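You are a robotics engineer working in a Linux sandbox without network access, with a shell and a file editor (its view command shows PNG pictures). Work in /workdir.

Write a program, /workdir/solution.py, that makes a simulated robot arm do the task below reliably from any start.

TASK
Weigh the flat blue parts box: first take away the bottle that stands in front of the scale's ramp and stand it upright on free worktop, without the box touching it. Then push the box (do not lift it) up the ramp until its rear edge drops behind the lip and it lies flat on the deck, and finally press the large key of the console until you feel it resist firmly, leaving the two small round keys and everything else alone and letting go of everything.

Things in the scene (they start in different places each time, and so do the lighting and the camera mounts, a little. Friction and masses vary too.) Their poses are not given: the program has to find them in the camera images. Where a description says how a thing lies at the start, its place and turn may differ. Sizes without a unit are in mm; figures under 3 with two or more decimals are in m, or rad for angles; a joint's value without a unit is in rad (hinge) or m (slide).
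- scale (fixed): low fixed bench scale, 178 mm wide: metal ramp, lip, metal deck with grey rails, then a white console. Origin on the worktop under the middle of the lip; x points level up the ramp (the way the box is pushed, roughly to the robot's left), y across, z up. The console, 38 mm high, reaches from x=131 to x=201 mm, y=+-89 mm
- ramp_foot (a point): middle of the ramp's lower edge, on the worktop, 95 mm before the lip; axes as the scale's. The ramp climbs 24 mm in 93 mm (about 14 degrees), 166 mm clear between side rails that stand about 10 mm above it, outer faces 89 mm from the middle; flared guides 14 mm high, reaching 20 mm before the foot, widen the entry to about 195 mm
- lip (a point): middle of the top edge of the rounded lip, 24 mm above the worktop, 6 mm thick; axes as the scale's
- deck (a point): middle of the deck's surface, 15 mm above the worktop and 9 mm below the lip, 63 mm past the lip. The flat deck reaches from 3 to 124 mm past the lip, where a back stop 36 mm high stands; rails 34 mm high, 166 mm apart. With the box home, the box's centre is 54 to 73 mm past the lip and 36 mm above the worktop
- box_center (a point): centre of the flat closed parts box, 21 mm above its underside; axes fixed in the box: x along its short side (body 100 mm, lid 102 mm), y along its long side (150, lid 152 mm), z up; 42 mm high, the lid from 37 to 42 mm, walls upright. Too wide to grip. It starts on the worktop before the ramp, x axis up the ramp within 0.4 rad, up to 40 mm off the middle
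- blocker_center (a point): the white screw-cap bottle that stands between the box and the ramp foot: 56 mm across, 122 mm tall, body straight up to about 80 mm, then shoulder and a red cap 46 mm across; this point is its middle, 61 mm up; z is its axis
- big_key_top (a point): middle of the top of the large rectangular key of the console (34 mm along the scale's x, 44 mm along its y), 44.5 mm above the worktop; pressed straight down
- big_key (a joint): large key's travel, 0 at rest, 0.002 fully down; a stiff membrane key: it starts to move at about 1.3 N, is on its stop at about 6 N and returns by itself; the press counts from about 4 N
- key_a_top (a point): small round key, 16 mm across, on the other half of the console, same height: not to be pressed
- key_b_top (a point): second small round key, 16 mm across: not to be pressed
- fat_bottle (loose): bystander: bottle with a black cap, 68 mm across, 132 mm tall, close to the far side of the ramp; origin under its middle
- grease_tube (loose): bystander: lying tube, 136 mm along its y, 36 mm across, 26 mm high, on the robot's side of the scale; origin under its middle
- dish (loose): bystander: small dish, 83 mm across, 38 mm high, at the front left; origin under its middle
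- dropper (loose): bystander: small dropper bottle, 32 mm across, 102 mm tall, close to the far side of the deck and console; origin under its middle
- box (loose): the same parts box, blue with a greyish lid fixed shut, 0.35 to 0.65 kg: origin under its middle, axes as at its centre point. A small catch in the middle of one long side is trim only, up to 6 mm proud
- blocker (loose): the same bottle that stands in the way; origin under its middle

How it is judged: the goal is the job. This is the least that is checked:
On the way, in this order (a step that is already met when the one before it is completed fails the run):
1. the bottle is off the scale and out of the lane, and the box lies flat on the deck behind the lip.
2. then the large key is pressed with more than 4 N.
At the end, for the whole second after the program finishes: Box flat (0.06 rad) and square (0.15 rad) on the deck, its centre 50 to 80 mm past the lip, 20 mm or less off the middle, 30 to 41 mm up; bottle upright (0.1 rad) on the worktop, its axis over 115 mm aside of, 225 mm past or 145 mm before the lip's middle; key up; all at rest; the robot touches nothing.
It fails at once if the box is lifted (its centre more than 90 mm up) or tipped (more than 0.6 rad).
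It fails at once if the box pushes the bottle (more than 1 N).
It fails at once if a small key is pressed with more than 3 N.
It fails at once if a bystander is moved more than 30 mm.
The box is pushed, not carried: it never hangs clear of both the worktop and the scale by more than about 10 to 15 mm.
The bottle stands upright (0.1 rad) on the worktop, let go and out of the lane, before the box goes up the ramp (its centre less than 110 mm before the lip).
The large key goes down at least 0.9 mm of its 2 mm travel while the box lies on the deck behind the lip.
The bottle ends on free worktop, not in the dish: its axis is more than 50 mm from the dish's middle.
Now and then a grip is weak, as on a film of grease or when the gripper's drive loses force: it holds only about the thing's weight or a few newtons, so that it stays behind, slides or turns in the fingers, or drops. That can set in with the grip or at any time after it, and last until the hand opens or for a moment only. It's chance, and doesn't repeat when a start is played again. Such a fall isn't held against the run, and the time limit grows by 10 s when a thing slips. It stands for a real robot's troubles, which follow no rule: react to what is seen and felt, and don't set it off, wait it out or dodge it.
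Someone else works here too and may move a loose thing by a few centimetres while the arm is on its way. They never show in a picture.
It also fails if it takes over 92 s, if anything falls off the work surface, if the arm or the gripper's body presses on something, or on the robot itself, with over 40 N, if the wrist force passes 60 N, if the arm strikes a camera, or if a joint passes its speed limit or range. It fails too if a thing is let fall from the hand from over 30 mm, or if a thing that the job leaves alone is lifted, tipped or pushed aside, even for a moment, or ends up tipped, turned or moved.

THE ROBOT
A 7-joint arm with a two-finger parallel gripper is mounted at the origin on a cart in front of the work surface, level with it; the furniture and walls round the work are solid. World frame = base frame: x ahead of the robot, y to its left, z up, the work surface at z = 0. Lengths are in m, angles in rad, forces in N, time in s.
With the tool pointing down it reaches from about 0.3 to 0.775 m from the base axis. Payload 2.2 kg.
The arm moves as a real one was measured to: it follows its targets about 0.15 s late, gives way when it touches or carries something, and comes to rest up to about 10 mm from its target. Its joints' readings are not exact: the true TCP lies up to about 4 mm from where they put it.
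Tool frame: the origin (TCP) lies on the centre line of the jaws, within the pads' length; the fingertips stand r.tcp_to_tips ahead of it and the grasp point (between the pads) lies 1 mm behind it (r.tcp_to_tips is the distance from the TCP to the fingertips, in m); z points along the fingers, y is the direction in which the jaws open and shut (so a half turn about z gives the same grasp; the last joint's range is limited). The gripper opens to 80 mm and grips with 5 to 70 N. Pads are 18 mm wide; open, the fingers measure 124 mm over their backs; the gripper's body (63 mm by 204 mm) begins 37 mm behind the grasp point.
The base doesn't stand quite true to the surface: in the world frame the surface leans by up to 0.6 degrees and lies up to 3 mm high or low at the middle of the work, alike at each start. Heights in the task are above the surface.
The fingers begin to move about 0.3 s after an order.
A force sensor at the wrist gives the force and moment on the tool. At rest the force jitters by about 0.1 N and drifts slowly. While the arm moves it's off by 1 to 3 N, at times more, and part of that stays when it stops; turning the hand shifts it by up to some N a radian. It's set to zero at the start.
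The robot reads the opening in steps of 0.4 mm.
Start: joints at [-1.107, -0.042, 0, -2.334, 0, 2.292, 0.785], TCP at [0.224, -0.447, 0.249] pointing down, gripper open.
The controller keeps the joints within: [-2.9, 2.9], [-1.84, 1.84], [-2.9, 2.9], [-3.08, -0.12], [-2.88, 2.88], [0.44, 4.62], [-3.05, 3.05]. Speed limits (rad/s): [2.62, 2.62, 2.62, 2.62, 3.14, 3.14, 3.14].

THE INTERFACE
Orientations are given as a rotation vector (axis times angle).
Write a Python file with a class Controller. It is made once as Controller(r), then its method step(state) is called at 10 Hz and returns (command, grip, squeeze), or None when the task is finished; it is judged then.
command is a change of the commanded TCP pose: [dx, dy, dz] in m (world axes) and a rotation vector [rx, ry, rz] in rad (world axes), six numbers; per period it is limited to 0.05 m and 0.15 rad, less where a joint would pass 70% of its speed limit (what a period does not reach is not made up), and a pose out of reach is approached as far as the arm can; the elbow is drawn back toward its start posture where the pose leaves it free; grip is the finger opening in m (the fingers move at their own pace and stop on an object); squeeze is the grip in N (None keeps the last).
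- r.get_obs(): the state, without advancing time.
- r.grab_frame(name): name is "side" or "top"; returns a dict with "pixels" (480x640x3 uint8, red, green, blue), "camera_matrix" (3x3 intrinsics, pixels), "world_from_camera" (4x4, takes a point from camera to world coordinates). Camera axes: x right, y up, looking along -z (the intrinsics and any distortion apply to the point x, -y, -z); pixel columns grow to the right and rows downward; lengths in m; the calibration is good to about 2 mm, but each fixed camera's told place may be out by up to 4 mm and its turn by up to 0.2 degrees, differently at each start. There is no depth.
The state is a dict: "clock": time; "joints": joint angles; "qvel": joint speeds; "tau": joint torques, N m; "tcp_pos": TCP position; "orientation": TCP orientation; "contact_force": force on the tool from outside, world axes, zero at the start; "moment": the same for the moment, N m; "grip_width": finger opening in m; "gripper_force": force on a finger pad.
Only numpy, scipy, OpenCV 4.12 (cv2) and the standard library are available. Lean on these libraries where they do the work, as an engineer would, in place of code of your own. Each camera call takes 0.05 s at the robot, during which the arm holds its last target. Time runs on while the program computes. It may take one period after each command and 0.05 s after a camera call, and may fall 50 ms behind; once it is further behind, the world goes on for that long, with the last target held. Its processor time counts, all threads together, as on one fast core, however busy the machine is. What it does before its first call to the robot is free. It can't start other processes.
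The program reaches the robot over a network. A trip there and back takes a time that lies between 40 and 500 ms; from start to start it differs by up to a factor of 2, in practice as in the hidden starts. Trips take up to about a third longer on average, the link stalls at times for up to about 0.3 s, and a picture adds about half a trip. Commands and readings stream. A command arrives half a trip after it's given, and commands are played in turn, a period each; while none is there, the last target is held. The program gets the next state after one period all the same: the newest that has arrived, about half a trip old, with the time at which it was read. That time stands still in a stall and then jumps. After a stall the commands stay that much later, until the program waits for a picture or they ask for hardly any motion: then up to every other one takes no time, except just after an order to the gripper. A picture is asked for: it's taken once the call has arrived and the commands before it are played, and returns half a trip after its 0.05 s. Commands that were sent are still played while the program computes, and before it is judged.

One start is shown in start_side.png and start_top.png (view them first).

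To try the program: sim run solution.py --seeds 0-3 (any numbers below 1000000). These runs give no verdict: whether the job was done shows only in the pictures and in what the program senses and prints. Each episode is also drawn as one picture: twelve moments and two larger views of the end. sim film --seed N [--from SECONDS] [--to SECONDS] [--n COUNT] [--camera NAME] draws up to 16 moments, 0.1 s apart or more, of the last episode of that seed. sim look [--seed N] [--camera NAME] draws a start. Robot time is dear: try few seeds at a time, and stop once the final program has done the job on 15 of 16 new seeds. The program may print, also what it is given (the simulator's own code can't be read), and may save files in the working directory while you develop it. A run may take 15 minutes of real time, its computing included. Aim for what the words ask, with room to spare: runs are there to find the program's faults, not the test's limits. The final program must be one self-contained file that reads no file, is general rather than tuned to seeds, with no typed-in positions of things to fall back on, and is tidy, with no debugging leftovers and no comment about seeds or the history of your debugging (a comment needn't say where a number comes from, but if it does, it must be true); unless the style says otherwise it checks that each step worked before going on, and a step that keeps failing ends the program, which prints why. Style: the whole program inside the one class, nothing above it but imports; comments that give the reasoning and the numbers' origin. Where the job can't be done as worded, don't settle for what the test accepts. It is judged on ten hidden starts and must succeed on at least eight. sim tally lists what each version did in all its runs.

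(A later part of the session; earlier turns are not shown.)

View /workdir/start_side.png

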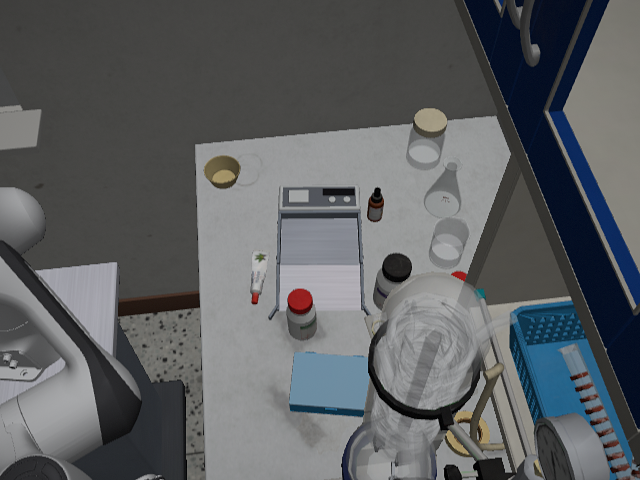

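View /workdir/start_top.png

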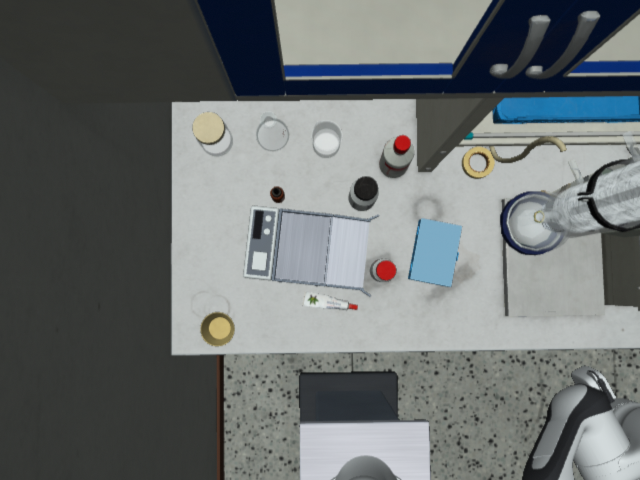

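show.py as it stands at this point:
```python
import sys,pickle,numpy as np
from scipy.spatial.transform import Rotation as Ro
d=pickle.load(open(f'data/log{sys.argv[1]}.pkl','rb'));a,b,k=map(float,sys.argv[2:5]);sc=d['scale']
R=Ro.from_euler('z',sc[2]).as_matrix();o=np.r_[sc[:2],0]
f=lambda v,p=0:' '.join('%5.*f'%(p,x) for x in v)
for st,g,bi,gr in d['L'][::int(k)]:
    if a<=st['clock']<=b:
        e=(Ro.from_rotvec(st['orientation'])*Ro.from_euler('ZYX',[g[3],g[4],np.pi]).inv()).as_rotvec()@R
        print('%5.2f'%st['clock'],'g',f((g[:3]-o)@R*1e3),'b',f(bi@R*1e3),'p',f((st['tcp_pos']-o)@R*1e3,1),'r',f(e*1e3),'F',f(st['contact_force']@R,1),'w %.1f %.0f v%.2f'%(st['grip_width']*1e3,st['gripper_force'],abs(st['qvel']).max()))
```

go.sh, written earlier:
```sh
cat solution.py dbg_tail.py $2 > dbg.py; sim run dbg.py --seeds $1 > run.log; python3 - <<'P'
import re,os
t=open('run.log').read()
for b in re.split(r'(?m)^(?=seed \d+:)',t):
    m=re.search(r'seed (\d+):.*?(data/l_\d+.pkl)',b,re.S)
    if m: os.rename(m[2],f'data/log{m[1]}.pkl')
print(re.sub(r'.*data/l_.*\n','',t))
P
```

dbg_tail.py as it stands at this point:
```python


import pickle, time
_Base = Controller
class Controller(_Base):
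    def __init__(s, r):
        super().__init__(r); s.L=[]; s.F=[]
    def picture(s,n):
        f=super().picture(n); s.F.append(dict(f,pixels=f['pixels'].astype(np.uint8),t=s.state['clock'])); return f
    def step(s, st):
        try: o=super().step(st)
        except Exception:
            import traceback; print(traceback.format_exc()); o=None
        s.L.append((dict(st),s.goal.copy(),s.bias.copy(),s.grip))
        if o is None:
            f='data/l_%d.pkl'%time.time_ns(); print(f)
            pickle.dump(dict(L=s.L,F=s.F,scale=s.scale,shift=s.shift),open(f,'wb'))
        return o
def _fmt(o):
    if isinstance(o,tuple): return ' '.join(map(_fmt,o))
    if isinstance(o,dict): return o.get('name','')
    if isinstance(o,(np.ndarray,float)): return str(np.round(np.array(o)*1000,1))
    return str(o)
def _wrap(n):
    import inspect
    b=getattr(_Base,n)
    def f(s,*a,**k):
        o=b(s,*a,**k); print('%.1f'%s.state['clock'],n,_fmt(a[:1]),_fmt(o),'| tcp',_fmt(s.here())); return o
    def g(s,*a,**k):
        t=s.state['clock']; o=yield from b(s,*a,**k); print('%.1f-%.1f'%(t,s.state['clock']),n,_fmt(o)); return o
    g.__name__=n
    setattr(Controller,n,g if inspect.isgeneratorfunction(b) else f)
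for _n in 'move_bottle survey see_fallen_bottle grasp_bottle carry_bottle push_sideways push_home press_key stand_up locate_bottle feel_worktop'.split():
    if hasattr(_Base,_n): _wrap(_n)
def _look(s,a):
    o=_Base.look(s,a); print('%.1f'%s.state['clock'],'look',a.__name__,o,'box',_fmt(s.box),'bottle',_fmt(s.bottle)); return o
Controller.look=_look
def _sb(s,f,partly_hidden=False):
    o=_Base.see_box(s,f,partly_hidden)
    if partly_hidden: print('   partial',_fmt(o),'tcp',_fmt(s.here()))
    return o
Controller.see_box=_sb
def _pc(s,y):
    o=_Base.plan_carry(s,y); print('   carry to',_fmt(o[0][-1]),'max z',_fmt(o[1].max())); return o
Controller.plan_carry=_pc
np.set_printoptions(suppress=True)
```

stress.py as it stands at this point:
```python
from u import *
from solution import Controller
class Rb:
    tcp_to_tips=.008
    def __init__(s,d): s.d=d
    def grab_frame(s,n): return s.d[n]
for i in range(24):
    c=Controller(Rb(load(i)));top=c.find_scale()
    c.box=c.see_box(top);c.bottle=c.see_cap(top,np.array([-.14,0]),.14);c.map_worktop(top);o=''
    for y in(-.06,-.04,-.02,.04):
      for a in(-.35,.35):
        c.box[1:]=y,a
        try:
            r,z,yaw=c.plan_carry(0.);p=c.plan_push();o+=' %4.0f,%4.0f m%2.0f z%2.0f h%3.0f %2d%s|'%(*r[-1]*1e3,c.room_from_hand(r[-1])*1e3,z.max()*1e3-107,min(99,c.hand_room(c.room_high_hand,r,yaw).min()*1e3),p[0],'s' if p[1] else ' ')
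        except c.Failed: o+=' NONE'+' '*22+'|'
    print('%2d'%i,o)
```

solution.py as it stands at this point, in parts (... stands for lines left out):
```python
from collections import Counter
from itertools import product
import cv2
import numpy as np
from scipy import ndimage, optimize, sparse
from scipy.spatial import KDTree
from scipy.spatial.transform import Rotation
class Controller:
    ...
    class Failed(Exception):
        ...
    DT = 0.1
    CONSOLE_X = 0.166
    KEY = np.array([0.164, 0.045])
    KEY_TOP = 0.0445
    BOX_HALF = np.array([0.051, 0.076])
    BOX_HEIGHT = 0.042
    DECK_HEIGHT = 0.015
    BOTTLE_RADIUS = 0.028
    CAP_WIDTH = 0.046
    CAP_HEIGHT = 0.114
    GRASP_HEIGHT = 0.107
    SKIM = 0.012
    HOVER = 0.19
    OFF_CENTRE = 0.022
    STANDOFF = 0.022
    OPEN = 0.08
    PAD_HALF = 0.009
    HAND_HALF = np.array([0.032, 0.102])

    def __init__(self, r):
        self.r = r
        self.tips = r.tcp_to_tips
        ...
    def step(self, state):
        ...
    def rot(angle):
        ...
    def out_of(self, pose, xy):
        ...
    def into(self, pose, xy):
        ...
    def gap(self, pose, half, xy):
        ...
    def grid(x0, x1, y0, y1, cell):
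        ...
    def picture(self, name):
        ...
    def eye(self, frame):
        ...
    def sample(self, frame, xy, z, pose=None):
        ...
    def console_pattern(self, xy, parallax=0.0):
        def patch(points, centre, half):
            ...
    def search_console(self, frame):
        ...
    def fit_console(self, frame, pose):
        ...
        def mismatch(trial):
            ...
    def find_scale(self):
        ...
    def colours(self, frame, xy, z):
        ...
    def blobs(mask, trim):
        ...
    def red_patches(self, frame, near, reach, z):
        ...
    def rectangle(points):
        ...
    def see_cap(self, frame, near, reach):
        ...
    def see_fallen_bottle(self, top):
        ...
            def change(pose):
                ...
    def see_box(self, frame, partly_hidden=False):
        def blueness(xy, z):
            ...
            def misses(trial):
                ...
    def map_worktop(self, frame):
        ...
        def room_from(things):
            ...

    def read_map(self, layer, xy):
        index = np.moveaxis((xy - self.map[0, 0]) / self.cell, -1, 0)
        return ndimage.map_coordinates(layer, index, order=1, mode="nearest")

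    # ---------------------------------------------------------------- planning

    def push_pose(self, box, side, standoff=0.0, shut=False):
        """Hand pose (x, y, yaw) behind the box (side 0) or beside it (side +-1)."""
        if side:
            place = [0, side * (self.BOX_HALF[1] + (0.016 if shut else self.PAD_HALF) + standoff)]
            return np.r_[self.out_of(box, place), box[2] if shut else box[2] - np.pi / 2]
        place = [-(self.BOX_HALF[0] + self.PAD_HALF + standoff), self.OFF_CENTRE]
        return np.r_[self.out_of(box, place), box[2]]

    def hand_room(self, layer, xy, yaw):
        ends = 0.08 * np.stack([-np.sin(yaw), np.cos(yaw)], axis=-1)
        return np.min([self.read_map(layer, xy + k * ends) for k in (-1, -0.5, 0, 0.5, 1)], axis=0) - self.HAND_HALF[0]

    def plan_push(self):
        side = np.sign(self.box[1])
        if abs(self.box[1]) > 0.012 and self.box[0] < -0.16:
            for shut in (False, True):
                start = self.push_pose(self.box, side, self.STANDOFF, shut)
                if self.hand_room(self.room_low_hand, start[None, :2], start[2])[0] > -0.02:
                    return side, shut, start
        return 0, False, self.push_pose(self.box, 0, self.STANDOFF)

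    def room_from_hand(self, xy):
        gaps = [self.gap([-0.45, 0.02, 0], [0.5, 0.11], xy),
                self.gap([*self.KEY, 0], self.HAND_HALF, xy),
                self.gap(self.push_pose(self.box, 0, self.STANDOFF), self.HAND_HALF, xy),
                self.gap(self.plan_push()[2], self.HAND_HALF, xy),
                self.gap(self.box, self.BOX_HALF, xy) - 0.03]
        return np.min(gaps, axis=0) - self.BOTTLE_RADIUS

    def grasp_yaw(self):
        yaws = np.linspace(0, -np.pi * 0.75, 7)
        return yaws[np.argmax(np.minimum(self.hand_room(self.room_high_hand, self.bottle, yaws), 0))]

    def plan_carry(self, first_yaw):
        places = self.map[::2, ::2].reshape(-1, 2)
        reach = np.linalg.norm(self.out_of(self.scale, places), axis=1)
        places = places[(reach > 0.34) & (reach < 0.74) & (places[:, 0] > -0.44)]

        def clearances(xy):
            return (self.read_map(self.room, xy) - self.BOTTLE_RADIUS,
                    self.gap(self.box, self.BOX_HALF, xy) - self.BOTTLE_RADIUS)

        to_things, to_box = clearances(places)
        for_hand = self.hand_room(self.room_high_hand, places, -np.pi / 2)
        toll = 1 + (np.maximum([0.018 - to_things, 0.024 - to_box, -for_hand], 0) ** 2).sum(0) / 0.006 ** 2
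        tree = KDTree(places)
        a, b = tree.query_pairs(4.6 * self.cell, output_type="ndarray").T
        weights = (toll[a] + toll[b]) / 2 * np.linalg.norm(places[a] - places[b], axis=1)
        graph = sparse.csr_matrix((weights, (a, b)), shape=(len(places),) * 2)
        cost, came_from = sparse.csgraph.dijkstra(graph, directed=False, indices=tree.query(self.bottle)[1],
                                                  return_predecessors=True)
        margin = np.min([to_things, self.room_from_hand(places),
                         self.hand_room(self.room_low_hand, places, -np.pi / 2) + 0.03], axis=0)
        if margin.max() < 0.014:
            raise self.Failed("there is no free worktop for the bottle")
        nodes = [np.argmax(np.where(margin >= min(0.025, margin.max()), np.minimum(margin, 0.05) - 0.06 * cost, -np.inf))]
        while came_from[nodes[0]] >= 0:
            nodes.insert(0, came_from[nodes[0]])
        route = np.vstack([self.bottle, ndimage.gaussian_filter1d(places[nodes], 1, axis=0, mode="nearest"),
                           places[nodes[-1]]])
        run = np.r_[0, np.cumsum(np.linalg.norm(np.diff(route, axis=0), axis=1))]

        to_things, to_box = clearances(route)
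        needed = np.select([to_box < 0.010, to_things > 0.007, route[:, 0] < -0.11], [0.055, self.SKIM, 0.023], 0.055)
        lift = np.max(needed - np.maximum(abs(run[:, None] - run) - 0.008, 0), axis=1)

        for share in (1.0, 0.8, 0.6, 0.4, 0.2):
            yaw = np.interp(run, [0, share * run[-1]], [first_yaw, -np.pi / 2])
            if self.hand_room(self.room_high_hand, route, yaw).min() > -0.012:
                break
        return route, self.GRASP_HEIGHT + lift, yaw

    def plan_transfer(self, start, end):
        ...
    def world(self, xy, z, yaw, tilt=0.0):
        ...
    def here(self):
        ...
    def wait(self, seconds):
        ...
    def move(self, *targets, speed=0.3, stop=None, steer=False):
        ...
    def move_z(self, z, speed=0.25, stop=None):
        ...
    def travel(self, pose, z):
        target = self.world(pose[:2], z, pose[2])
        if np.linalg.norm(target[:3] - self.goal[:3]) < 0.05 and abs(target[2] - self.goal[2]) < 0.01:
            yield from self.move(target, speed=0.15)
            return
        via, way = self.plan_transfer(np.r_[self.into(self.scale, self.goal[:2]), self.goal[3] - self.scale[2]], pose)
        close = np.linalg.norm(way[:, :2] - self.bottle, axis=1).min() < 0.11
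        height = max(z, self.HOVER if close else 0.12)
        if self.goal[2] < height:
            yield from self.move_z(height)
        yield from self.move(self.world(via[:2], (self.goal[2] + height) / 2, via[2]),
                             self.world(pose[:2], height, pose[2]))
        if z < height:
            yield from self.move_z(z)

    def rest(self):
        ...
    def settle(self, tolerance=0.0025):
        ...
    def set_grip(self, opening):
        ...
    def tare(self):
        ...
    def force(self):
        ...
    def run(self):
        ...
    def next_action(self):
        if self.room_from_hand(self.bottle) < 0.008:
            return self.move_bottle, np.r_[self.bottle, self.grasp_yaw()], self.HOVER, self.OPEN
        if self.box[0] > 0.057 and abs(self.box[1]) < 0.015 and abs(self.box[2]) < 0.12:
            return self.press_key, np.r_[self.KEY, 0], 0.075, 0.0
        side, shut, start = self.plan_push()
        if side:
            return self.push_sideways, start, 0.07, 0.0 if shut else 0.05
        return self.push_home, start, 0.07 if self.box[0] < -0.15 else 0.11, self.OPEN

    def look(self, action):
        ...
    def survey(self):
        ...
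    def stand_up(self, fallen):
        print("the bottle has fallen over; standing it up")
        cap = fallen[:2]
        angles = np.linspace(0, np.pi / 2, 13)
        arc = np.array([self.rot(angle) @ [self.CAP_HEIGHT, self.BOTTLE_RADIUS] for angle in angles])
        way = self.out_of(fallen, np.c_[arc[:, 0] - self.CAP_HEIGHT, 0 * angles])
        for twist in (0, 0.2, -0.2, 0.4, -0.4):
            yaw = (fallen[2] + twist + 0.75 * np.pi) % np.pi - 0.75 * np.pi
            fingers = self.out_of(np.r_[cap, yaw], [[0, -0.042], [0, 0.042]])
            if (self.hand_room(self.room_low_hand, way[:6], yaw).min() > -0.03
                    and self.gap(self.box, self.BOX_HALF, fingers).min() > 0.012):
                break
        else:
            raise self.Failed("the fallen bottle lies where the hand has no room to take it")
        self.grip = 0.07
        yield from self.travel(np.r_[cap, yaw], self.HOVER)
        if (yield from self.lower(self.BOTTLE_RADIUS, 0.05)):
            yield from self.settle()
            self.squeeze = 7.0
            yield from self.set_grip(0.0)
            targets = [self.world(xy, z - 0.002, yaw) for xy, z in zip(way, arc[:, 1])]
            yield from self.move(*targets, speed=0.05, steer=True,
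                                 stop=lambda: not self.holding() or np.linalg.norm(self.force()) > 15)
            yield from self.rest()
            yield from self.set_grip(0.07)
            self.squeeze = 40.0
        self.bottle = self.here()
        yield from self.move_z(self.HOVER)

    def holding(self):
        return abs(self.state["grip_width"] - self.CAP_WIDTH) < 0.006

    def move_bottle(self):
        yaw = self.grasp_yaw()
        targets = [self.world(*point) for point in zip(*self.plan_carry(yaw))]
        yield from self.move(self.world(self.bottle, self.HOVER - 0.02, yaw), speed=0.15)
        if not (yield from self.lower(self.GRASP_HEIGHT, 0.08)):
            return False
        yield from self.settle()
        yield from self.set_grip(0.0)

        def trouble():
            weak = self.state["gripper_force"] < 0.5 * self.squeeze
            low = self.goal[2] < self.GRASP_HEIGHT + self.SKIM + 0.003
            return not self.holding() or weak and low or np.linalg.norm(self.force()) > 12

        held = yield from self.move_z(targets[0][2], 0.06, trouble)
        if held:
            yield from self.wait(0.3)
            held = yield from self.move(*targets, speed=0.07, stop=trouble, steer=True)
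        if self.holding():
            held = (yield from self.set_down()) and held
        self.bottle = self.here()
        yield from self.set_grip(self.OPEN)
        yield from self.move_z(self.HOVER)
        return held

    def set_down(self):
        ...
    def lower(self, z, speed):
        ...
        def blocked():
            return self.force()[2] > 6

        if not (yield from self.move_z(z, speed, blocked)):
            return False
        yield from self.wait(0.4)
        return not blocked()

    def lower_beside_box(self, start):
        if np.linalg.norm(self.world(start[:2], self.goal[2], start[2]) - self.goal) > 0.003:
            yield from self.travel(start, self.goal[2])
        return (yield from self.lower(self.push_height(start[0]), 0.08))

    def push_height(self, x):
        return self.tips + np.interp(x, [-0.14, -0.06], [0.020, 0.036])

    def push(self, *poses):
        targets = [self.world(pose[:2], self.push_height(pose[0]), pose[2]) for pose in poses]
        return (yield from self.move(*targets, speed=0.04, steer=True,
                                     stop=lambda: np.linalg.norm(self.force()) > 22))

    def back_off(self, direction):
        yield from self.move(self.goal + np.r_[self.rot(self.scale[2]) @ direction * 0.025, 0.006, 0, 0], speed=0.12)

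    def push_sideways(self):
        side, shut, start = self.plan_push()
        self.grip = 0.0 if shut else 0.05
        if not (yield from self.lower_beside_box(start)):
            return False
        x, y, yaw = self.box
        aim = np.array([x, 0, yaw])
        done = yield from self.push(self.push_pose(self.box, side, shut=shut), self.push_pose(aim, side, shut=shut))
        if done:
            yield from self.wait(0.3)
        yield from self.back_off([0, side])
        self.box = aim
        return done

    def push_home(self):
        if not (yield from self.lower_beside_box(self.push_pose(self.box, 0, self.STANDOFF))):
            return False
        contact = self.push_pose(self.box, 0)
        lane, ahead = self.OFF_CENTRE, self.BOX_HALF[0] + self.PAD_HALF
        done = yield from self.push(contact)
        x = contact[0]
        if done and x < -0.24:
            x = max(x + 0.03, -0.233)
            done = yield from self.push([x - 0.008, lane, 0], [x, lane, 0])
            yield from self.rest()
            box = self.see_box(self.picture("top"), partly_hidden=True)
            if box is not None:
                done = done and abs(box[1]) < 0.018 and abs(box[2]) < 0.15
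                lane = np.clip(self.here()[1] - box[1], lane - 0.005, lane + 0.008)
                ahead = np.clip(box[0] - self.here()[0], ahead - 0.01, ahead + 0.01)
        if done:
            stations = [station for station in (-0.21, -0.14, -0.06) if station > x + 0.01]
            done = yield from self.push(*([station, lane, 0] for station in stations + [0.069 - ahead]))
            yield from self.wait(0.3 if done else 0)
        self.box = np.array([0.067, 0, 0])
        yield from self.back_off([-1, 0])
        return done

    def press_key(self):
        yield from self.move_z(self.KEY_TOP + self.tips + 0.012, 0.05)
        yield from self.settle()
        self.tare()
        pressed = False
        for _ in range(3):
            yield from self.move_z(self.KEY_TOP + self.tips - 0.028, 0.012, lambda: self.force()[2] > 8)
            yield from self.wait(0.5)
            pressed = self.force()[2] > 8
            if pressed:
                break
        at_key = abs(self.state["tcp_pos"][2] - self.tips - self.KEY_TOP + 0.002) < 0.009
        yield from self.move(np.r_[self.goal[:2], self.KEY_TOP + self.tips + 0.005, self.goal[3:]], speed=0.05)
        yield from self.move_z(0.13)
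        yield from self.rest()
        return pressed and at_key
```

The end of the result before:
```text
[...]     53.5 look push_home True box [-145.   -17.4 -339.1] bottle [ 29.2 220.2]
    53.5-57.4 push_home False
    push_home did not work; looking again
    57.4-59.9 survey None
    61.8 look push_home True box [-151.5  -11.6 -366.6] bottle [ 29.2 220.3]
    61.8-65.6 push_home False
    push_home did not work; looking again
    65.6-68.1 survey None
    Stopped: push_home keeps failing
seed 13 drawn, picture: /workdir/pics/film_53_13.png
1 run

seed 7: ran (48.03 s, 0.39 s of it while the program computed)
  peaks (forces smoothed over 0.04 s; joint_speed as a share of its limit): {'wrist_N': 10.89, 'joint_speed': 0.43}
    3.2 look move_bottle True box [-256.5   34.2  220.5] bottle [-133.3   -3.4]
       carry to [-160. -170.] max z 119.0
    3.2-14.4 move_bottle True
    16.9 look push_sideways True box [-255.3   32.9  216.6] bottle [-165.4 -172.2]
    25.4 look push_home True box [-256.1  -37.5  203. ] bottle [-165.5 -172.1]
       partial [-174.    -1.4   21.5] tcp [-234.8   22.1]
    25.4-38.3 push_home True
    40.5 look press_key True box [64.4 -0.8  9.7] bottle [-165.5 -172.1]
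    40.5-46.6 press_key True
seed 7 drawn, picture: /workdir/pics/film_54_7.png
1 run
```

```bash
cd /workdir; python3 show.py 15 7 12.4 2; echo; python3 show.py 15 20.5 28 3; sim film --seed 15 --from 22 --to 28 --n 16 --camera side;  python3 show.py 16 19 26.5 3
```

View /workdir/pics/part_5_15.png

```text
 7.15 g  -137    56   110 b    -2     6     2 p -139.1  55.6 107.3 r    16     5     8 F  -1.2   1.6   2.4 w 45.7 40 v0.03
 7.33 g  -137    56   116 b    -2     6     2 p -139.1  55.5 107.3 r    15     5     9 F  -1.0   1.5   2.4 w 45.7 40 v0.03
 7.54 g  -137    56   119 b    -2     6     2 p -140.1  57.3 107.3 r    16     7     8 F  -1.1   0.9   0.1 w 45.7 40 v0.05
 7.72 g  -137    56   119 b    -2     6     2 p -141.0  58.5 108.9 r    15     8     8 F  -1.6   0.6  -2.0 w 45.7 40 v0.06
 7.95 g  -137    57   119 b    -2     6     2 p -140.5  57.1 114.4 r     4     5    16 F  -1.6   0.5  -1.6 w 45.7 40 v0.05
 8.15 g  -143    64   119 b    -2     6     3 p -140.7  57.8 115.3 r     3     5    57 F  -1.1   0.9  -1.5 w 45.7 40 v0.02
 8.35 g  -150    76   119 b    -1     6     4 p -140.8  58.4 115.0 r     4     5   123 F  -0.9   1.0  -1.3 w 45.7 40 v0.03
 8.54 g  -156    88   119 b    -1     6     5 p -143.6  62.5 114.4 r     9     5   171 F  -1.5   0.6  -1.9 w 45.7 40 v0.14
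 8.74 g  -160   102   119 b    -1     7     6 p -151.1  73.2 114.6 r    18     8   185 F  -1.4   0.1  -1.0 w 45.7 40 v0.27
 8.95 g  -158   115   119 b    -1     7     6 p -157.8  87.7 116.3 r    26    12   185 F  -0.9   1.3  -1.9 w 45.7 40 v0.32
 9.15 g  -153   128   119 b    -0     7     7 p -162.1 101.6 117.7 r    30    14   186 F  -0.8   0.2  -2.1 w 45.7 40 v0.36
 9.18 g  -147   141   119 b     0     7     7 p -162.4 103.3 117.8 r    30    13   244 F  -1.0   0.4  -0.9 w 45.7 40 v0.37
 9.55 g  -140   153   119 b     1     7     7 p -158.5 129.0 119.2 r    29    15   187 F  -1.7   0.9  -2.1 w 45.7 40 v0.45
 9.75 g  -131   163   119 b     2     6     7 p -151.9 141.7 119.6 r    28    16   187 F  -2.1   0.6  -1.6 w 45.7 40 v0.47
 9.94 g  -125   167   119 b     3     6     7 p -144.6 153.1 120.0 r    26    16   156 F  -0.3   0.7   0.5 w 49.9 0 v0.48
10.15 g  -125   167   119 b     3     6     7 p -135.0 163.2 122.1 r    21    16    87 F  -2.7   0.7   1.0 w 52.2 0 v0.49
10.34 g  -125   167   119 b     3     6     7 p -125.3 169.6 123.6 r    17    16    35 F   0.4   2.3   2.6 w 38.2 5 v0.21
10.55 g  -125   167   119 b     2    -3    -1 p -124.2 170.4 124.6 r    15    14    21 F  -0.3   1.7   1.4 w 17.4 3 v0.02
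10.74 g  -125   167   119 b     2    -3    -1 p -124.8 171.4 123.9 r    17    16    18 F  -0.9   0.7   0.1 w 1.1 0 v0.01
10.94 g  -125   167   119 b     2    -3    -1 p -125.6 170.0 124.0 r    13    13    14 F  -0.5   1.0   0.5 w 0.4 0 v0.12
11.14 g  -125   167   119 b     2    -3    -1 p -128.1 167.4 121.1 r    10     9     4 F  -0.7   0.9   0.1 w 5.3 0 v0.05
11.35 g  -125   167   119 b     2    -3    -1 p -128.0 167.0 120.4 r    10     9     3 F  -0.9   0.5   0.1 w 25.3 0 v0.00
11.54 g  -125   167   119 b     2    -3    -1 p -128.2 166.7 120.5 r    10     9     3 F  -0.6   1.0   0.3 w 44.6 0 v0.02
11.75 g  -125   167   119 b     2    -3    -1 p -128.1 166.8 120.5 r    10     8     3 F  -0.7   0.7   0.3 w 65.4 0 v0.02
11.94 g  -125   167   119 b     2    -3    -1 p -128.1 166.8 120.5 r    10     8     3 F  -0.9   0.5   0.1 w 79.4 0 v0.02
12.14 g  -125   167   119 b     2    -3    -1 p -128.1 166.8 120.5 r    10     8     3 F  -0.9   0.6   0.4 w 80.1 0 v0.02
12.35 g  -125   167   125 b    -3     5     2 p -128.0 166.8 120.5 r    10     8     2 F  -1.1   0.7   0.1 w 80.1 0 v0.02

20.52 g   -93   228    28 b     3    -3    -1 p -96.3 227.1  29.2 r    12    18     5 F   0.2  -0.1   0.2 w 69.9 0 v0.06
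20.82 g   -93   228    28 b     3    -3    -1 p -96.1 226.7  29.2 r     9    19     7 F  -0.2   0.1   0.6 w 69.9 0 v0.04
21.12 g   -93   228    28 b     6    -2    -2 p -95.7 226.7  29.1 r     8    20     3 F  -0.3   0.2  -0.0 w 69.9 0 v0.06
21.43 g   -93   228    28 b     6    -2    -2 p -92.5 228.6  29.1 r     7    19    -1 F   0.5   0.2   0.0 w 69.9 0 v0.07
21.73 g   -93   228    28 b     6    -2    -2 p -92.5 228.2  29.1 r     8    20    -8 F   0.2  -0.1   0.2 w 69.9 0 v0.07
22.02 g   -93   228    28 b     6    -2    -2 p -92.2 228.0  29.0 r     8    20    -8 F  -0.1   0.5   0.3 w 59.3 0 v0.06
22.32 g   -93   228    28 b     6    -2    -2 p -92.0 227.9  29.0 r     9    20    -9 F  -0.2   0.5   0.8 w 46.1 7 v0.06
22.62 g   -94   226    33 b     5    -2    -2 p -91.9 227.7  28.9 r     9    20    -9 F  -0.4   0.6   1.1 w 46.1 7 v0.06
22.93 g   -97   221    47 b     5    -2    -3 p -92.2 226.2  29.1 r    10    18    -9 F  -0.1   0.4  -0.1 w 46.1 7 v0.14
23.22 g  -100   215    60 b     4    -1    -2 p -90.8 217.9  36.7 r    -2     1   -10 F   1.2   0.9  -1.6 w 46.1 7 v0.20
23.52 g  -105   208    72 b     3     2    -2 p -93.9 211.0  50.1 r    -5    -2   -10 F   1.0   0.2  -1.2 w 46.1 7 v0.22
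23.82 g  -110   199    83 b     2     4    -1 p -99.7 205.8  63.2 r    -5    -2   -10 F  -0.1   0.7  -0.4 w 46.1 7 v0.21
24.12 g  -115   189    92 b     2     5    -0 p -105.6 199.3  75.2 r    -6    -1    -9 F   0.5   0.1  -0.5 w 45.7 7 v0.17
24.43 g  -121   179   100 b     1     6     0 p -111.5 192.9  85.7 r    -7    -0    -8 F   1.1   0.4  -0.7 w 45.7 7 v0.14
24.73 g  -128   167   107 b     2     6     1 p -119.2 184.5  94.8 r   -10     0    -8 F   0.6   0.1  -0.4 w 45.7 7 v0.11
25.02 g  -135   155   111 b     2     6     1 p -125.8 173.3 101.9 r   -12     1    -8 F   0.3  -0.6  -0.6 w 45.7 7 v0.10
25.32 g  -142   143   114 b     2     6     2 p -132.4 161.2 107.1 r   -12     2    -9 F  -0.1   0.9  -0.3 w 45.7 7 v0.10
25.62 g  -150   130   115 b     3     6     2 p -139.4 149.3 111.7 r   -13     2    -9 F   0.3   1.1  -0.1 w 45.7 7 v0.10
25.93 g  -157   117   115 b     3     6     2 p -146.9 137.9 116.1 r   -16     1   -10 F  -0.1   0.5  -0.2 w 45.7 7 v0.10
26.23 g  -164   105   112 b     4     6     1 p -154.4 126.8 119.5 r   -20    -0   -10 F  -0.6   1.0   0.5 w 45.7 7 v0.09
26.52 g  -164   105   112 b     4     6     1 p -160.1 114.9 117.8 r   -21    -0    -9 F   0.2   1.4   4.3 w 45.7 7 v0.07
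26.82 g  -164   105   112 b     4     6     1 p -160.2 113.7 117.8 r   -20     0    -9 F   0.6   2.2   5.2 w 45.7 7 v0.00
27.12 g  -164   105   112 b     4     6     1 p -160.2 113.7 117.8 r   -20     0    -9 F   0.8   2.1   5.1 w 45.7 7 v0.00
27.42 g  -164   105   112 b     4     6     1 p -160.8 114.6 114.9 r   -13     3    -9 F   0.4   0.2   0.1 w 65.8 0 v0.03
27.69 g  -164   105   112 b     4     6     1 p -160.6 114.0 114.6 r   -13     3    -8 F   0.1   0.4   0.3 w 69.9 0 v0.00
picture: /workdir/pics/part_5_15.png
19.25 g  -139   -26   107 b     4    -5    -2 p -139.1 -24.9 108.2 r    13     6    -9 F   2.3  -0.1   0.1 w 80.1 0 v0.00
19.55 g  -139   -26   107 b     4    -5    -2 p -139.1 -24.9 108.2 r    13     6    -9 F   2.1  -0.1  -0.1 w 59.3 0 v0.01
19.84 g  -139   -26   107 b     4    -5    -2 p -139.0 -25.1 108.2 r    13     6    -9 F   2.2   0.0   0.4 w 45.7 40 v0.00
20.14 g  -139   -26   113 b    -2     6     2 p -139.2 -25.1 108.2 r    13     7    -9 F   2.4  -0.3   2.2 w 45.7 40 v0.01
20.45 g  -139   -26   119 b    -2     6     2 p -141.7 -22.7 108.9 r    14     8   -11 F   2.2   0.0  -2.1 w 45.7 40 v0.04
20.75 g  -139   -26   119 b    -2     6     2 p -141.3 -23.8 115.3 r     4     5   -11 F   2.3   0.0  -1.3 w 45.7 40 v0.03
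21.05 g  -140   -35   119 b    -1     5     3 p -142.0 -22.9 115.2 r     5     5    80 F   2.1  -0.1  -1.6 w 45.7 28 v0.01
21.35 g  -140   -56   119 b     0     4     4 p -145.6 -30.1 119.1 r    -5     1   207 F   0.6  -0.1  -2.2 w 45.7 28 v0.38
21.64 g  -142   -72   129 b     2     5     2 p -144.7 -47.5 125.8 r   -22    -3   195 F   3.2  -1.1  -1.7 w 45.7 28 v0.52
21.93 g  -145   -92   130 b     3     4     1 p -144.2 -65.4 130.4 r   -22    -1   225 F   2.9  -0.6  -1.0 w 45.7 28 v0.45
22.25 g  -149  -112   130 b     4     3    -1 p -148.0 -85.0 132.6 r   -22    -1   224 F   2.7  -1.0  -0.4 w 45.7 28 v0.52
22.54 g  -150  -129   119 b     5     3    -1 p -150.3 -104.8 130.0 r   -21    -1   198 F   1.6  -1.0  -2.1 w 45.7 28 v0.49
22.84 g  -150  -149   119 b     5     3     0 p -150.1 -120.9 120.0 r   -19    -0   223 F   2.6  -1.6  -2.3 w 45.7 28 v0.49
23.14 g  -150  -170   119 b     5     2     0 p -150.0 -142.3 120.2 r   -21     0   229 F   1.2  -0.2  -1.7 w 45.7 28 v0.54
23.44 g  -147  -190   119 b     5     2    -0 p -149.9 -162.1 120.5 r   -20     0   229 F  -0.0  -2.0  -0.6 w 45.7 28 v0.56
23.74 g  -145  -200   119 b     5     2    -1 p -147.4 -181.9 119.7 r   -19    -0   140 F   0.5  -0.4  -1.8 w 45.7 28 v0.53
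24.04 g  -145  -200   119 b     5     2    -1 p -143.6 -193.6 118.0 r   -16     1    33 F   0.3  -0.9  -1.5 w 45.7 28 v0.16
24.34 g  -145  -200   117 b     1    -4    -1 p -143.0 -194.6 117.8 r   -15     2    15 F   0.5  -0.8  -1.1 w 45.7 28 v0.02
24.64 g  -145  -200   112 b     1    -4    -1 p -145.3 -197.4 117.3 r   -16     1     8 F   1.4  -0.9  -0.7 w 45.7 28 v0.09
24.95 g  -145  -200   106 b     1    -4    -1 p -145.9 -199.4 110.5 r    -9    -4     5 F   0.3  -0.7   0.0 w 45.7 28 v0.04
25.24 g  -145  -200   104 b     1    -4    -1 p -145.6 -199.5 110.0 r    -8    -5     7 F   0.3  -0.1   2.9 w 45.7 28 v0.04
25.54 g  -145  -200   104 b     1    -4    -1 p -145.5 -199.3 107.8 r    -6    -5     8 F   0.2  -0.5   0.0 w 47.2 0 v0.04
25.85 g  -145  -200   104 b     1    -4    -1 p -145.8 -198.8 104.9 r    -2    -4     7 F   0.9  -0.8  -0.0 w 76.4 0 v0.03
26.15 g  -145  -200   104 b     1    -4    -1 p -145.7 -199.1 105.1 r    -2    -4     7 F   0.6  -0.4  -0.0 w 80.1 0 v0.03
26.45 g  -145  -200   120 b    -2     6     2 p -145.7 -199.1 105.0 r    -2    -4     7 F   0.7  -0.8   0.3 w 80.1 0 v0.02
```

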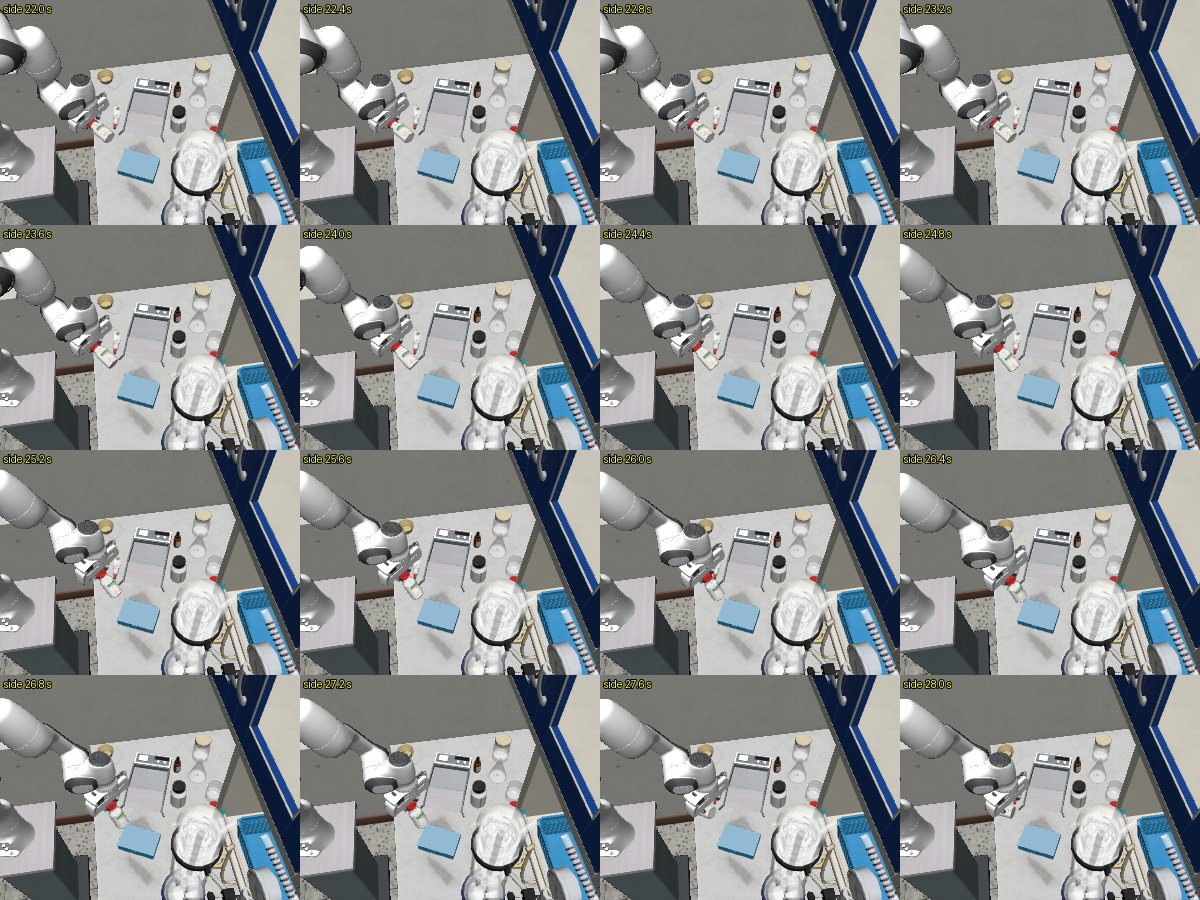

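```bash
cd /workdir; python3 - <<'E'
s=open('solution.py').read()
def between(a,b,new):
    global s
    i=s.index(a); j=s.index(b,i) if b else len(s)
    s=s[:i]+new+s[j:]
def rep(a,b):
    global s
    assert a in s,a
    s=s.replace(a,b)
between('    def push_pose','    def hand_room','''    def push_pose(self, box, push, standoff=0.0):
        side, offset, turn, opening = push
        if side:
            place = [offset, side * (self.BOX_HALF[1] + (self.PAD_HALF if opening else 0.015) + standoff)]
        else:
            place = [-(self.BOX_HALF[0] + self.PAD_HALF + standoff), offset]
        return np.r_[self.out_of(box, place), box[2] + turn]

''')
between('    def plan_push','    def room_from_hand','''    def plan_push(self):
        x, y, yaw = self.box
        error = y + self.LEAD * yaw
        if abs(error) > 0.012 and x < -0.14:
            side = np.sign(error)
            options = [(side, offset, -np.pi / 2, 0.05) for offset in (0.0, 0.012)]
            options += [(side, 0.0, turn, 0.0) for turn in np.radians([-90, -68, -112, -45, -135, -22, 0])]
            for push in options:
                start = self.push_pose(self.box, push, self.STANDOFF)
                fingers = self.out_of(start, np.outer([-1, 1], [0, push[3] / 2 + 0.008]))
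                if (self.hand_room(self.room_low_hand, start[None, :2], start[2])[0] > -0.02
                        and self.gap([0.043, 0, 0], [0.158, 0.103], fingers).min() > 0.016):
                    return push
        return self.rear_push()

    def rear_push(self):
        offset = np.clip(0.1 * self.box[2], 0, self.OFF_CENTRE) if self.box[0] < -0.185 else self.OFF_CENTRE
        return 0, offset, 0.0, self.OPEN

''')
rep("    STANDOFF = 0.022","    STANDOFF = 0.022\n    LEAD = 0.02")
rep("self.push_pose(self.box, 0, self.STANDOFF), self.HAND_HALF","self.push_pose(self.box, self.rear_push(), self.STANDOFF), self.HAND_HALF")
rep("self.gap(self.plan_push()[2], self.HAND_HALF, xy),","self.gap(self.push_pose(self.box, self.plan_push(), self.STANDOFF), self.HAND_HALF, xy),\n                self.gap([-0.28, 0, 0], [0.08, self.HAND_HALF[1]], xy),")
between("        side, shut, start = self.plan_push()\n        if side:","    def look",'''        push = self.plan_push()
        return (self.push_sideways if push[0] else self.push_home, self.push_pose(self.box, push, self.STANDOFF),
                0.07 if self.box[0] < -0.15 else 0.11, push[3])

''')
between("        for share in (1.0, 0.8","        return route, self.GRASP",'''        heading = np.arctan2(*np.gradient(route, axis=0).T[::-1])
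        wanted = (heading + np.pi / 4) % np.pi - 0.75 * np.pi
        choices = np.linspace(0, -np.pi / 2, 10)[:, None]
        room = self.hand_room(self.room_high_hand, route, choices)
        room[:, -1:] = self.hand_room(self.room_low_hand, route[-1:], choices)
        yaw = choices[np.argmin(abs(choices - wanted) + 500 * np.maximum(-room, 0), axis=0), 0]
        yaw = np.minimum.accumulate(np.min(yaw + 18 * abs(run[:, None] - run), axis=1))
''')
rep("def plan_carry(self, first_yaw)","def plan_carry(self)")
rep("self.plan_carry(yaw)","self.plan_carry()")
rep("speed=0.07, stop=trouble","speed=0.06, stop=trouble")
rep("SKIM = 0.012","SKIM = 0.013")
between("    def lower_beside_box","    def push_height",'''    def reach_box(self, push):
        start = self.push_pose(self.box, push, self.STANDOFF)
        if self.grip != push[3]:
            yield from self.set_grip(push[3])
        if np.linalg.norm(self.world(start[:2], self.goal[2], start[2]) - self.goal) > 0.003:
            yield from self.travel(start, self.goal[2])
        return ((yield from self.lower(self.push_height(start[0]), 0.08))
                and (yield from self.push(self.push_pose(self.box, push))))

''')
rep("        if np.linalg.norm(target[:3] - self.goal[:3]) < 0.05 and abs(target[2] - self.goal[2]) < 0.01:","        if np.all(abs(target - self.goal) < [0.04, 0.04, 0.01, 0.3, 0.3]):")
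between("    def push_sideways","    def press_key",'''    def push_sideways(self):
        push = self.plan_push()
        x, _, yaw = self.box
        aim = np.array([x, -self.LEAD * yaw, yaw])
        done = (yield from self.reach_box(push)) and (yield from self.push(self.push_pose(aim, push)))
        if done:
            yield from self.wait(0.3)
        yield from self.back_off([0, push[0]])
        self.box = aim
        return done

    def push_home(self):
        push = self.rear_push()
        x = self.push_pose(self.box, push)[0]
        ahead = self.BOX_HALF[0] + self.PAD_HALF
        done = yield from self.reach_box(push)
        if done and self.box[0] < -0.185:
            x = -0.233
            done = yield from self.push([x - 0.008, push[1], 0], [x, push[1], 0])
            yield from self.rest()
            box = self.see_box(self.picture("top"), partly_hidden=True)
            done = done and box is not None and abs(box[1]) + 0.05 * abs(box[2]) < 0.018
            if done:
                ahead = np.clip(box[0] - self.here()[0], ahead - 0.01, ahead + 0.01)
                y = self.OFF_CENTRE + box[1]
                done = yield from self.push([x - 0.008, push[1], 0], [x - 0.008, y, 0], [x, y, 0])
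        if done:
            stations = [station for station in (-0.2, -0.14, -0.06) if station > x + 0.01] + [0.069 - ahead]
            done = yield from self.push(*([station, self.OFF_CENTRE, 0] for station in stations))
        if done:
            yield from self.wait(0.3)
        yield from self.back_off([-1, 0])
        self.box = np.array([0.066, 0, 0])
        return done

''')
between("        cap = fallen[:2]\n","    def holding",'''        cap = fallen[:2]
        angles = np.radians(np.arange(0, 91, 10))
        arc = np.array([self.rot(angle) @ [self.CAP_HEIGHT, self.BOTTLE_RADIUS] for angle in angles])
        way = self.out_of(fallen, np.outer(arc[:, 0] - self.CAP_HEIGHT, [1, 0]))
        lean = np.interp(angles, np.radians([0, 40, 90]), np.radians([0, 22, -28]))
        wrist = way + np.outer(0.15 * np.sin(lean), self.rot(fallen[2])[:, 0])
        for twist in (0, 0.2, -0.2, 0.4, -0.4):
            yaw = (fallen[2] + twist + 0.75 * np.pi) % np.pi - 0.75 * np.pi
            fingers = self.out_of(np.r_[cap, yaw], [[0, -0.042], [0, 0.042]])
            if (self.hand_room(self.room_low_hand, way[:5], yaw).min() > -0.03
                    and self.hand_room(self.room_high_hand, wrist, yaw).min() > -0.03
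                    and self.gap(self.box, self.BOX_HALF, fingers).min() > 0.012):
                break
        else:
            raise self.Failed("the fallen bottle lies where the hand has no room to take it")
        tilts = lean * np.sign(np.cos(yaw - fallen[2]))
        targets = [self.world(xy, z + 0.003, yaw, tilt) for xy, z, tilt in zip(way, arc[:, 1], tilts)]

        def trouble():
            return not self.holding() or np.linalg.norm(self.force()) > 15

        self.grip = 0.07
        yield from self.travel(np.r_[cap, yaw], self.HOVER)
        if (yield from self.lower(self.BOTTLE_RADIUS, 0.07)):
            yield from self.settle()
            self.squeeze = 5.0
            yield from self.set_grip(0.0)
            raised = yield from self.move(*targets[:5], speed=0.05, stop=trouble, steer=True)
            self.squeeze = 40.0
            yield from self.wait(0.4)
            if raised and (yield from self.move(*targets[5:], speed=0.05, stop=trouble, steer=True)):
                yield from self.set_down()
            yield from self.set_grip(self.OPEN)
        self.bottle = self.here()
        yield from self.move_z(self.HOVER)

''')
open('solution.py','w').write(s)
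E
sed -i 's/def _pc(s,y)/def _pc(s)/; s/plan_carry(s,y)/plan_carry(s)/' dbg_tail.py
sed -i '/plan_carry/d' t_tip.py
sed -i "s/plan_carry(0.)/plan_carry()/; s/'s' if p\[1\] else/'s' if p[3]==0 else/" stress.py
cat > t_steer.py <<'E'
_B2=Controller
class Controller(_B2):
    done=False
    def push_sideways(s):
        p=s.plan_push(); print('   push',p)
        if s.done: return (yield from super().push_sideways())
        yield from s.reach_box(p)
        aim=s.box.copy();aim[1]=-.04
        yield from s.push(s.push_pose(aim,p)); yield from s.wait(.3); yield from s.back_off([0,p[0]]); s.box=s.box*[1,0,1]; s.done=True
        return True
E
python3 stress.py;  bash go.sh 19 t_tip.py| grep -v 'printed';bash go.sh 21 t_tip.py| grep -v 'printed'; bash go.sh 13 t_steer.py| grep -v 'printed'; bash go.sh 15 t_drop.py| grep -v 'printed'
```

```text
 0    75, 200 m46 z13 h 19 -1s|   75, 200 m46 z13 h 19 -1 |   75, 200 m46 z13 h 19 -1s|   75, 200 m46 z13 h 19 -1 |   75, 200 m46 z13 h 19 -1 |   75, 200 m46 z13 h 19 -1 | -220,-165 m35 z13 h  5  1 |   75, 200 m46 z13 h 19  1 |
 1  NONE                      | -380,-180 m16 z13 h-14 -1 | NONE                      | -375,-175 m17 z13 h-12 -1 | -360,-180 m19 z13 h-11 -1 | -365,-175 m23 z13 h -8 -1 | -220,-160 m30 z13 h -4  1 | -220,-160 m30 z13 h -4  1 |
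 2    90, 205 m44 z13 h 53  0 |   90, 205 m44 z13 h 53 -1s|   90, 205 m44 z13 h 53  0 |   90, 205 m44 z13 h 53 -1s|   90, 205 m44 z13 h 53  0 |   90, 205 m44 z13 h 53 -1 | -175,-155 m31 z13 h -0  1 | -175,-155 m31 z13 h  9  1 |
 3    80, 180 m30 z55 h 53 -1s|   80, 180 m30 z55 h 37 -1 |   80, 180 m30 z55 h 43 -1s|   80, 180 m30 z55 h 37 -1 |   80, 180 m30 z55 h 53 -1s|   80, 180 m30 z55 h 37 -1 | -220,-165 m35 z13 h -0  1 | -220,-165 m35 z13 h -0  1 |
 4  -115,-165 m37 z13 h  8 -1 |   70, 205 m50 z55 h 41 -1 | -120,-165 m35 z13 h  6 -1 |   70, 205 m50 z55 h 41 -1 | -125,-165 m37 z13 h  2 -1 | -105,-175 m28 z55 h -2 -1 | -155,-160 m42 z13 h 12  1 | -155,-160 m42 z13 h 15  1 |
 5    60, 215 m58 z13 h 69 -1s|   60, 215 m58 z13 h 69 -1 |   60, 215 m58 z13 h 69 -1 |   60, 215 m58 z13 h 69 -1 |   60, 215 m58 z13 h 69 -1 |   60, 215 m58 z13 h 69 -1 |   60, 215 m58 z23 h 69  1 |   60, 215 m58 z13 h 69  1 |
 6    70, 195 m40 z13 h -1 -1 |   70, 195 m40 z13 h -1 -1 |   70, 195 m40 z13 h -1 -1 |   70, 195 m40 z13 h -1 -1 | -315,-200 m26 z13 h -3 -1 |   70, 195 m40 z13 h -1 -1 | -295,-170 m40 z13 h 11  1 | -295,-170 m40 z13 h 22  1 |
 7  -115,-190 m46 z13 h -3 -1 | -100,-210 m27 z13 h -1 -1 | -120,-185 m47 z13 h -3 -1 | -100,-200 m37 z55 h -7 -1 | -125,-185 m49 z13 h -2 -1 | -110,-190 m43 z23 h -3 -1 | -160,-170 m51 z13 h  4  1 | -160,-170 m51 z13 h  4  1 |
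 8    75, 185 m32 z13 h 13 -1s|   75, 185 m32 z13 h 13 -1 |   75, 185 m32 z13 h 13 -1 | -365,-185 m20 z13 h-10 -1 | -360,-180 m22 z13 h -5 -1 | -360,-180 m28 z13 h -5 -1 | -255,-160 m30 z13 h -3  1 | -255,-160 m30 z13 h -3  1 |
 9    80, 190 m39 z55 h 39  0 |   80, 190 m39 z13 h 39  0 |   80, 190 m39 z13 h 39 -1s|   80, 190 m39 z13 h 39 -1 |   80, 190 m39 z13 h 39 -1 |   80, 190 m39 z13 h 39 -1 | -325,-160 m30 z13 h  2  1 | -325,-160 m30 z55 h -2  1 |
10    55, 195 m37 z55 h 36 -1 |   55, 195 m37 z55 h 36 -1 |   55, 195 m37 z55 h 36 -1 |   55, 195 m37 z55 h 36 -1 | -290,-215 m29 z13 h -2 -1 |   55, 195 m37 z55 h 36 -1 | -270,-175 m45 z13 h  7  1 | -270,-175 m45 z13 h 10  1 |
11  -150,-165 m28 z13 h  6 -1s|  100, 200 m34 z55 h 66 -1 | -150,-155 m32 z13 h  4 -1s|  100, 200 m34 z55 h 66 -1 | -155,-155 m35 z13 h  4 -1s|  100, 200 m34 z55 h 66 -1 | -200,-170 m40 z13 h  4  1 | -200,-170 m40 z13 h  3  1 |
12  -145,-195 m19 z13 h-12 -1 |   70, 205 m50 z55 h 38 -1 | -150,-190 m20 z13 h -7 -1 | -140,-195 m18 z55 h-12 -1 | -275,-215 m23 z13 h -2 -1 | -160,-190 m25 z55 h -6 -1 | -260,-175 m45 z13 h  5  1 | -260,-175 m45 z13 h  9  1 |
13    35, 220 m62 z13 h 50 -1s|   35, 220 m62 z13 h 50 -1 |   35, 220 m62 z13 h 50 -1 |   35, 220 m62 z13 h 50 -1 |   35, 220 m62 z13 h 50 -1 |   35, 220 m62 z13 h 50 -1 |   35, 220 m62 z13 h 50  1 |   35, 220 m62 z13 h 50  1 |
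14   100,-185 m79 z55 h  2 -1s|  100,-185 m79 z55 h  2 -1 |  100,-185 m79 z55 h  2 -1s|  100,-185 m79 z55 h  2 -1 |  100,-185 m79 z55 h  2 -1s|  100,-185 m79 z55 h  2 -1 | -215,-170 m40 z13 h  1  1 | -215,-170 m40 z13 h  5  1 |
15    65, 215 m58 z13 h  4 -1 |   65, 215 m58 z13 h  4 -1 |   65, 215 m58 z13 h  4 -1 |   65, 215 m58 z13 h  4 -1 |   65, 215 m58 z13 h  4 -1 |   65, 215 m58 z13 h  4 -1 | -260,-170 m40 z13 h 15  1 | -260,-170 m40 z13 h 15  1 |
16  -135,-200 m28 z13 h-32 -1 | -115,-210 m21 z13 h -9 -1 | -140,-195 m28 z13 h -3 -1 | -130,-200 m25 z13 h -2 -1 | -140,-195 m35 z13 h  3 -1 | -145,-195 m34 z55 h -1 -1 | -170,-175 m51 z13 h  5  1 | -170,-175 m51 z13 h  5  1 |
17    75, 185 m32 z55 h 24 -1 |   75, 185 m32 z55 h 24 -1 |   75, 185 m32 z55 h 24 -1 |   75, 185 m32 z55 h 24 -1 | -150,-185 m27 z13 h -4 -1 |   75, 185 m32 z55 h 24 -1 | -170,-165 m42 z13 h  0  1 | -170,-165 m42 z13 h  0  1 |
18  -125,-200 m30 z13 h  1 -1 |   75, 180 m28 z55 h  0 -1 | -130,-195 m31 z13 h  5 -1 | -115,-200 m28 z55 h  1 -1 | -130,-195 m38 z13 h  5 -1 | -135,-195 m35 z55 h  5 -1 | -160,-170 m51 z13 h  4  1 | -160,-170 m51 z13 h 30  1 |
19    65, 200 m44 z13 h 13 -1 |   65, 200 m44 z13 h 13 -1 |   65, 200 m44 z13 h 13 -1 |   65, 200 m44 z13 h 13 -1 |   65, 200 m44 z13 h 13 -1 |   65, 200 m44 z13 h 13 -1 | -240,-165 m35 z13 h  1  1 | -240,-165 m35 z13 h  5  1 |
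20  -140,-165 m35 z13 h  4  0 |  265,-105 m56 z55 h -5 -1 | -145,-175 m42 z13 h  2  0 |  265,-105 m56 z55 h -5 -1 | -150,-170 m46 z13 h  3  0 | -135,-185 m29 z23 h  2 -1 | -160,-165 m47 z13 h  4  1 | -160,-165 m47 z13 h 20  1 |
21  -335,-235 m26 z13 h -3 -1 |   20, 195 m37 z55 h 20 -1 | -330,-225 m34 z13 h  0 -1 | -340,-235 m21 z13 h -7 -1 | -325,-210 m36 z13 h  5 -1 | -335,-230 m28 z13 h -2 -1 | -220,-180 m50 z13 h  4  1 | -220,-180 m50 z13 h 21  1 |
22    85, 185 m32 z13 h 99 -1s|   85, 185 m32 z13 h 99 -1 |   85, 185 m32 z13 h 99 -1s|   85, 185 m32 z13 h 99 -1 |   85, 185 m32 z13 h 99 -1s|   85, 185 m32 z13 h 99 -1 | -175,-150 m26 z13 h -4  1 | -175,-150 m26 z13 h -4  1 |
23    70, 205 m50 z13 h  5 -1 |   70, 205 m50 z13 h  5 -1 |   70, 205 m50 z13 h  5 -1 |   70, 205 m50 z13 h  5 -1 |   70, 205 m50 z13 h  5 -1 |   70, 205 m50 z13 h  5 -1 | -265,-170 m40 z13 h  8  1 | -265,-170 m40 z13 h  8  1 |
seed 19: ran (15.8 s, 0.43 s of it while the program computed)
  peaks (forces smoothed over 0.04 s; joint_speed as a share of its limit): {'wrist_N': 4.21, 'joint_speed': 0.47}
    3.1 look move_bottle True box [-254.6   24.6   17.6] bottle [-133.6   48. ]
    move_bottle did not work; looking again
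    14.2 see_fallen_bottle top [-257.7 -177.4 3587.1] | tcp [-359.7  104.6]
    the bottle has fallen over; standing it up
    Stopped: the fallen bottle lies where the hand has no room to take it
seed 19 drawn, picture: /workdir/pics/film_55_19.png
1 run

seed 21: ran (16.11 s, 0.47 s of it while the program computed)
  peaks (forces smoothed over 0.04 s; joint_speed as a share of its limit): {'wrist_N': 3.59, 'joint_speed': 0.51}
    3.2 look move_bottle True box [-251.9   41.4 -280.9] bottle [-132.7   23.6]
    move_bottle did not work; looking again
    14.3 see_fallen_bottle top [-245.  -184.2 3691.4] | tcp [-355.9   93.9]
    the bottle has fallen over; standing it up
    Stopped: the fallen bottle lies where the hand has no room to take it
seed 21 drawn, picture: /workdir/pics/film_56_21.png
1 run

seed 13: ran (50.78 s, 0.73 s of it while the program computed)
  peaks (forces smoothed over 0.04 s; joint_speed as a share of its limit): {'wrist_N': 6.88, 'joint_speed': 0.44}
    3.5 look move_bottle True box [-259.5   38.9 -354. ] bottle [-135.6   57.1]
       carry to [ 35. 220.] max z 120.0
    3.5-17.2 move_bottle True
    19.4 look push_sideways True box [-259.6   38.9 -356.1] bottle [ 29.2 220.7]
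       push (np.float64(1.0), 0.0, -1.5707963267948966, 0.05)
    27.8 look push_home True box [-263.1  -40.4 -382. ] bottle [ 29.2 220.7]
    31.2 look push_sideways False box [-263.1  -40.4 -382. ] bottle [ 29.2 220.8]
    31.2-34.0 survey None
    36.3 look push_sideways False box [-263.1  -40.4 -382.6] bottle [ 29.2 220.8]
    36.3-39.1 survey None
    41.3 look push_sideways False box [-263.   -40.3 -383.4] bottle [ 29.2 220.8]
    41.3-44.3 survey None
    46.5 look push_sideways False box [-263.1  -40.4 -381.4] bottle [ 29.2 220.8]
    46.5-49.3 survey None
    Stopped: push_sideways keeps failing
seed 13 drawn, picture: /workdir/pics/film_57_13.png
1 run

seed 15: ran (76.31 s, 0.39 s of it while the program computed)
  peaks (forces smoothed over 0.04 s; joint_speed as a share of its limit): {'wrist_N': 18.89, 'joint_speed': 0.54}
    2.9 look move_bottle True box [-252.   -17.1 -114.6] bottle [-137.2   55.9]
       carry to [ 65. 215.] max z 120.0
    2.9-12.8 move_bottle False
    move_bottle did not work; looking again
    14.8 see_fallen_bottle top [-121.9  206.5 1205.6] | tcp [-361.   107.3]
    the bottle has fallen over; standing it up
    14.8-28.6 stand_up None
    12.8-30.9 survey None
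    32.3 look move_bottle True box [-265.1  -33.4 -176.6] bottle [-186.4   54.8]
       carry to [ 65. 215.] max z 162.0
    32.3-48.0 move_bottle True
    51.0 look push_sideways False box [-265.1  -33.4 -176.6] bottle [ 57.4 216.7]
    51.0-53.9 survey None
    56.2 look push_sideways False box [-265.2  -34.1 -176.7] bottle [ 57.4 216.7]
    56.2-59.1 survey None
    61.4 look push_sideways False box [-265.3  -33.9 -175.9] bottle [ 57.4 216.8]
    61.4-64.3 survey None
    66.6 look push_sideways False box [-265.2  -33.9 -176.8] bottle [ 57.4 216.7]
    66.6-69.5 survey None
    71.8 look push_sideways False box [-265.2  -34.  -176.8] bottle [ 57.4 216.8]
    71.8-74.7 survey None
    Stopped: push_sideways keeps failing
seed 15 drawn, picture: /workdir/pics/film_58_15.png
1 run
```

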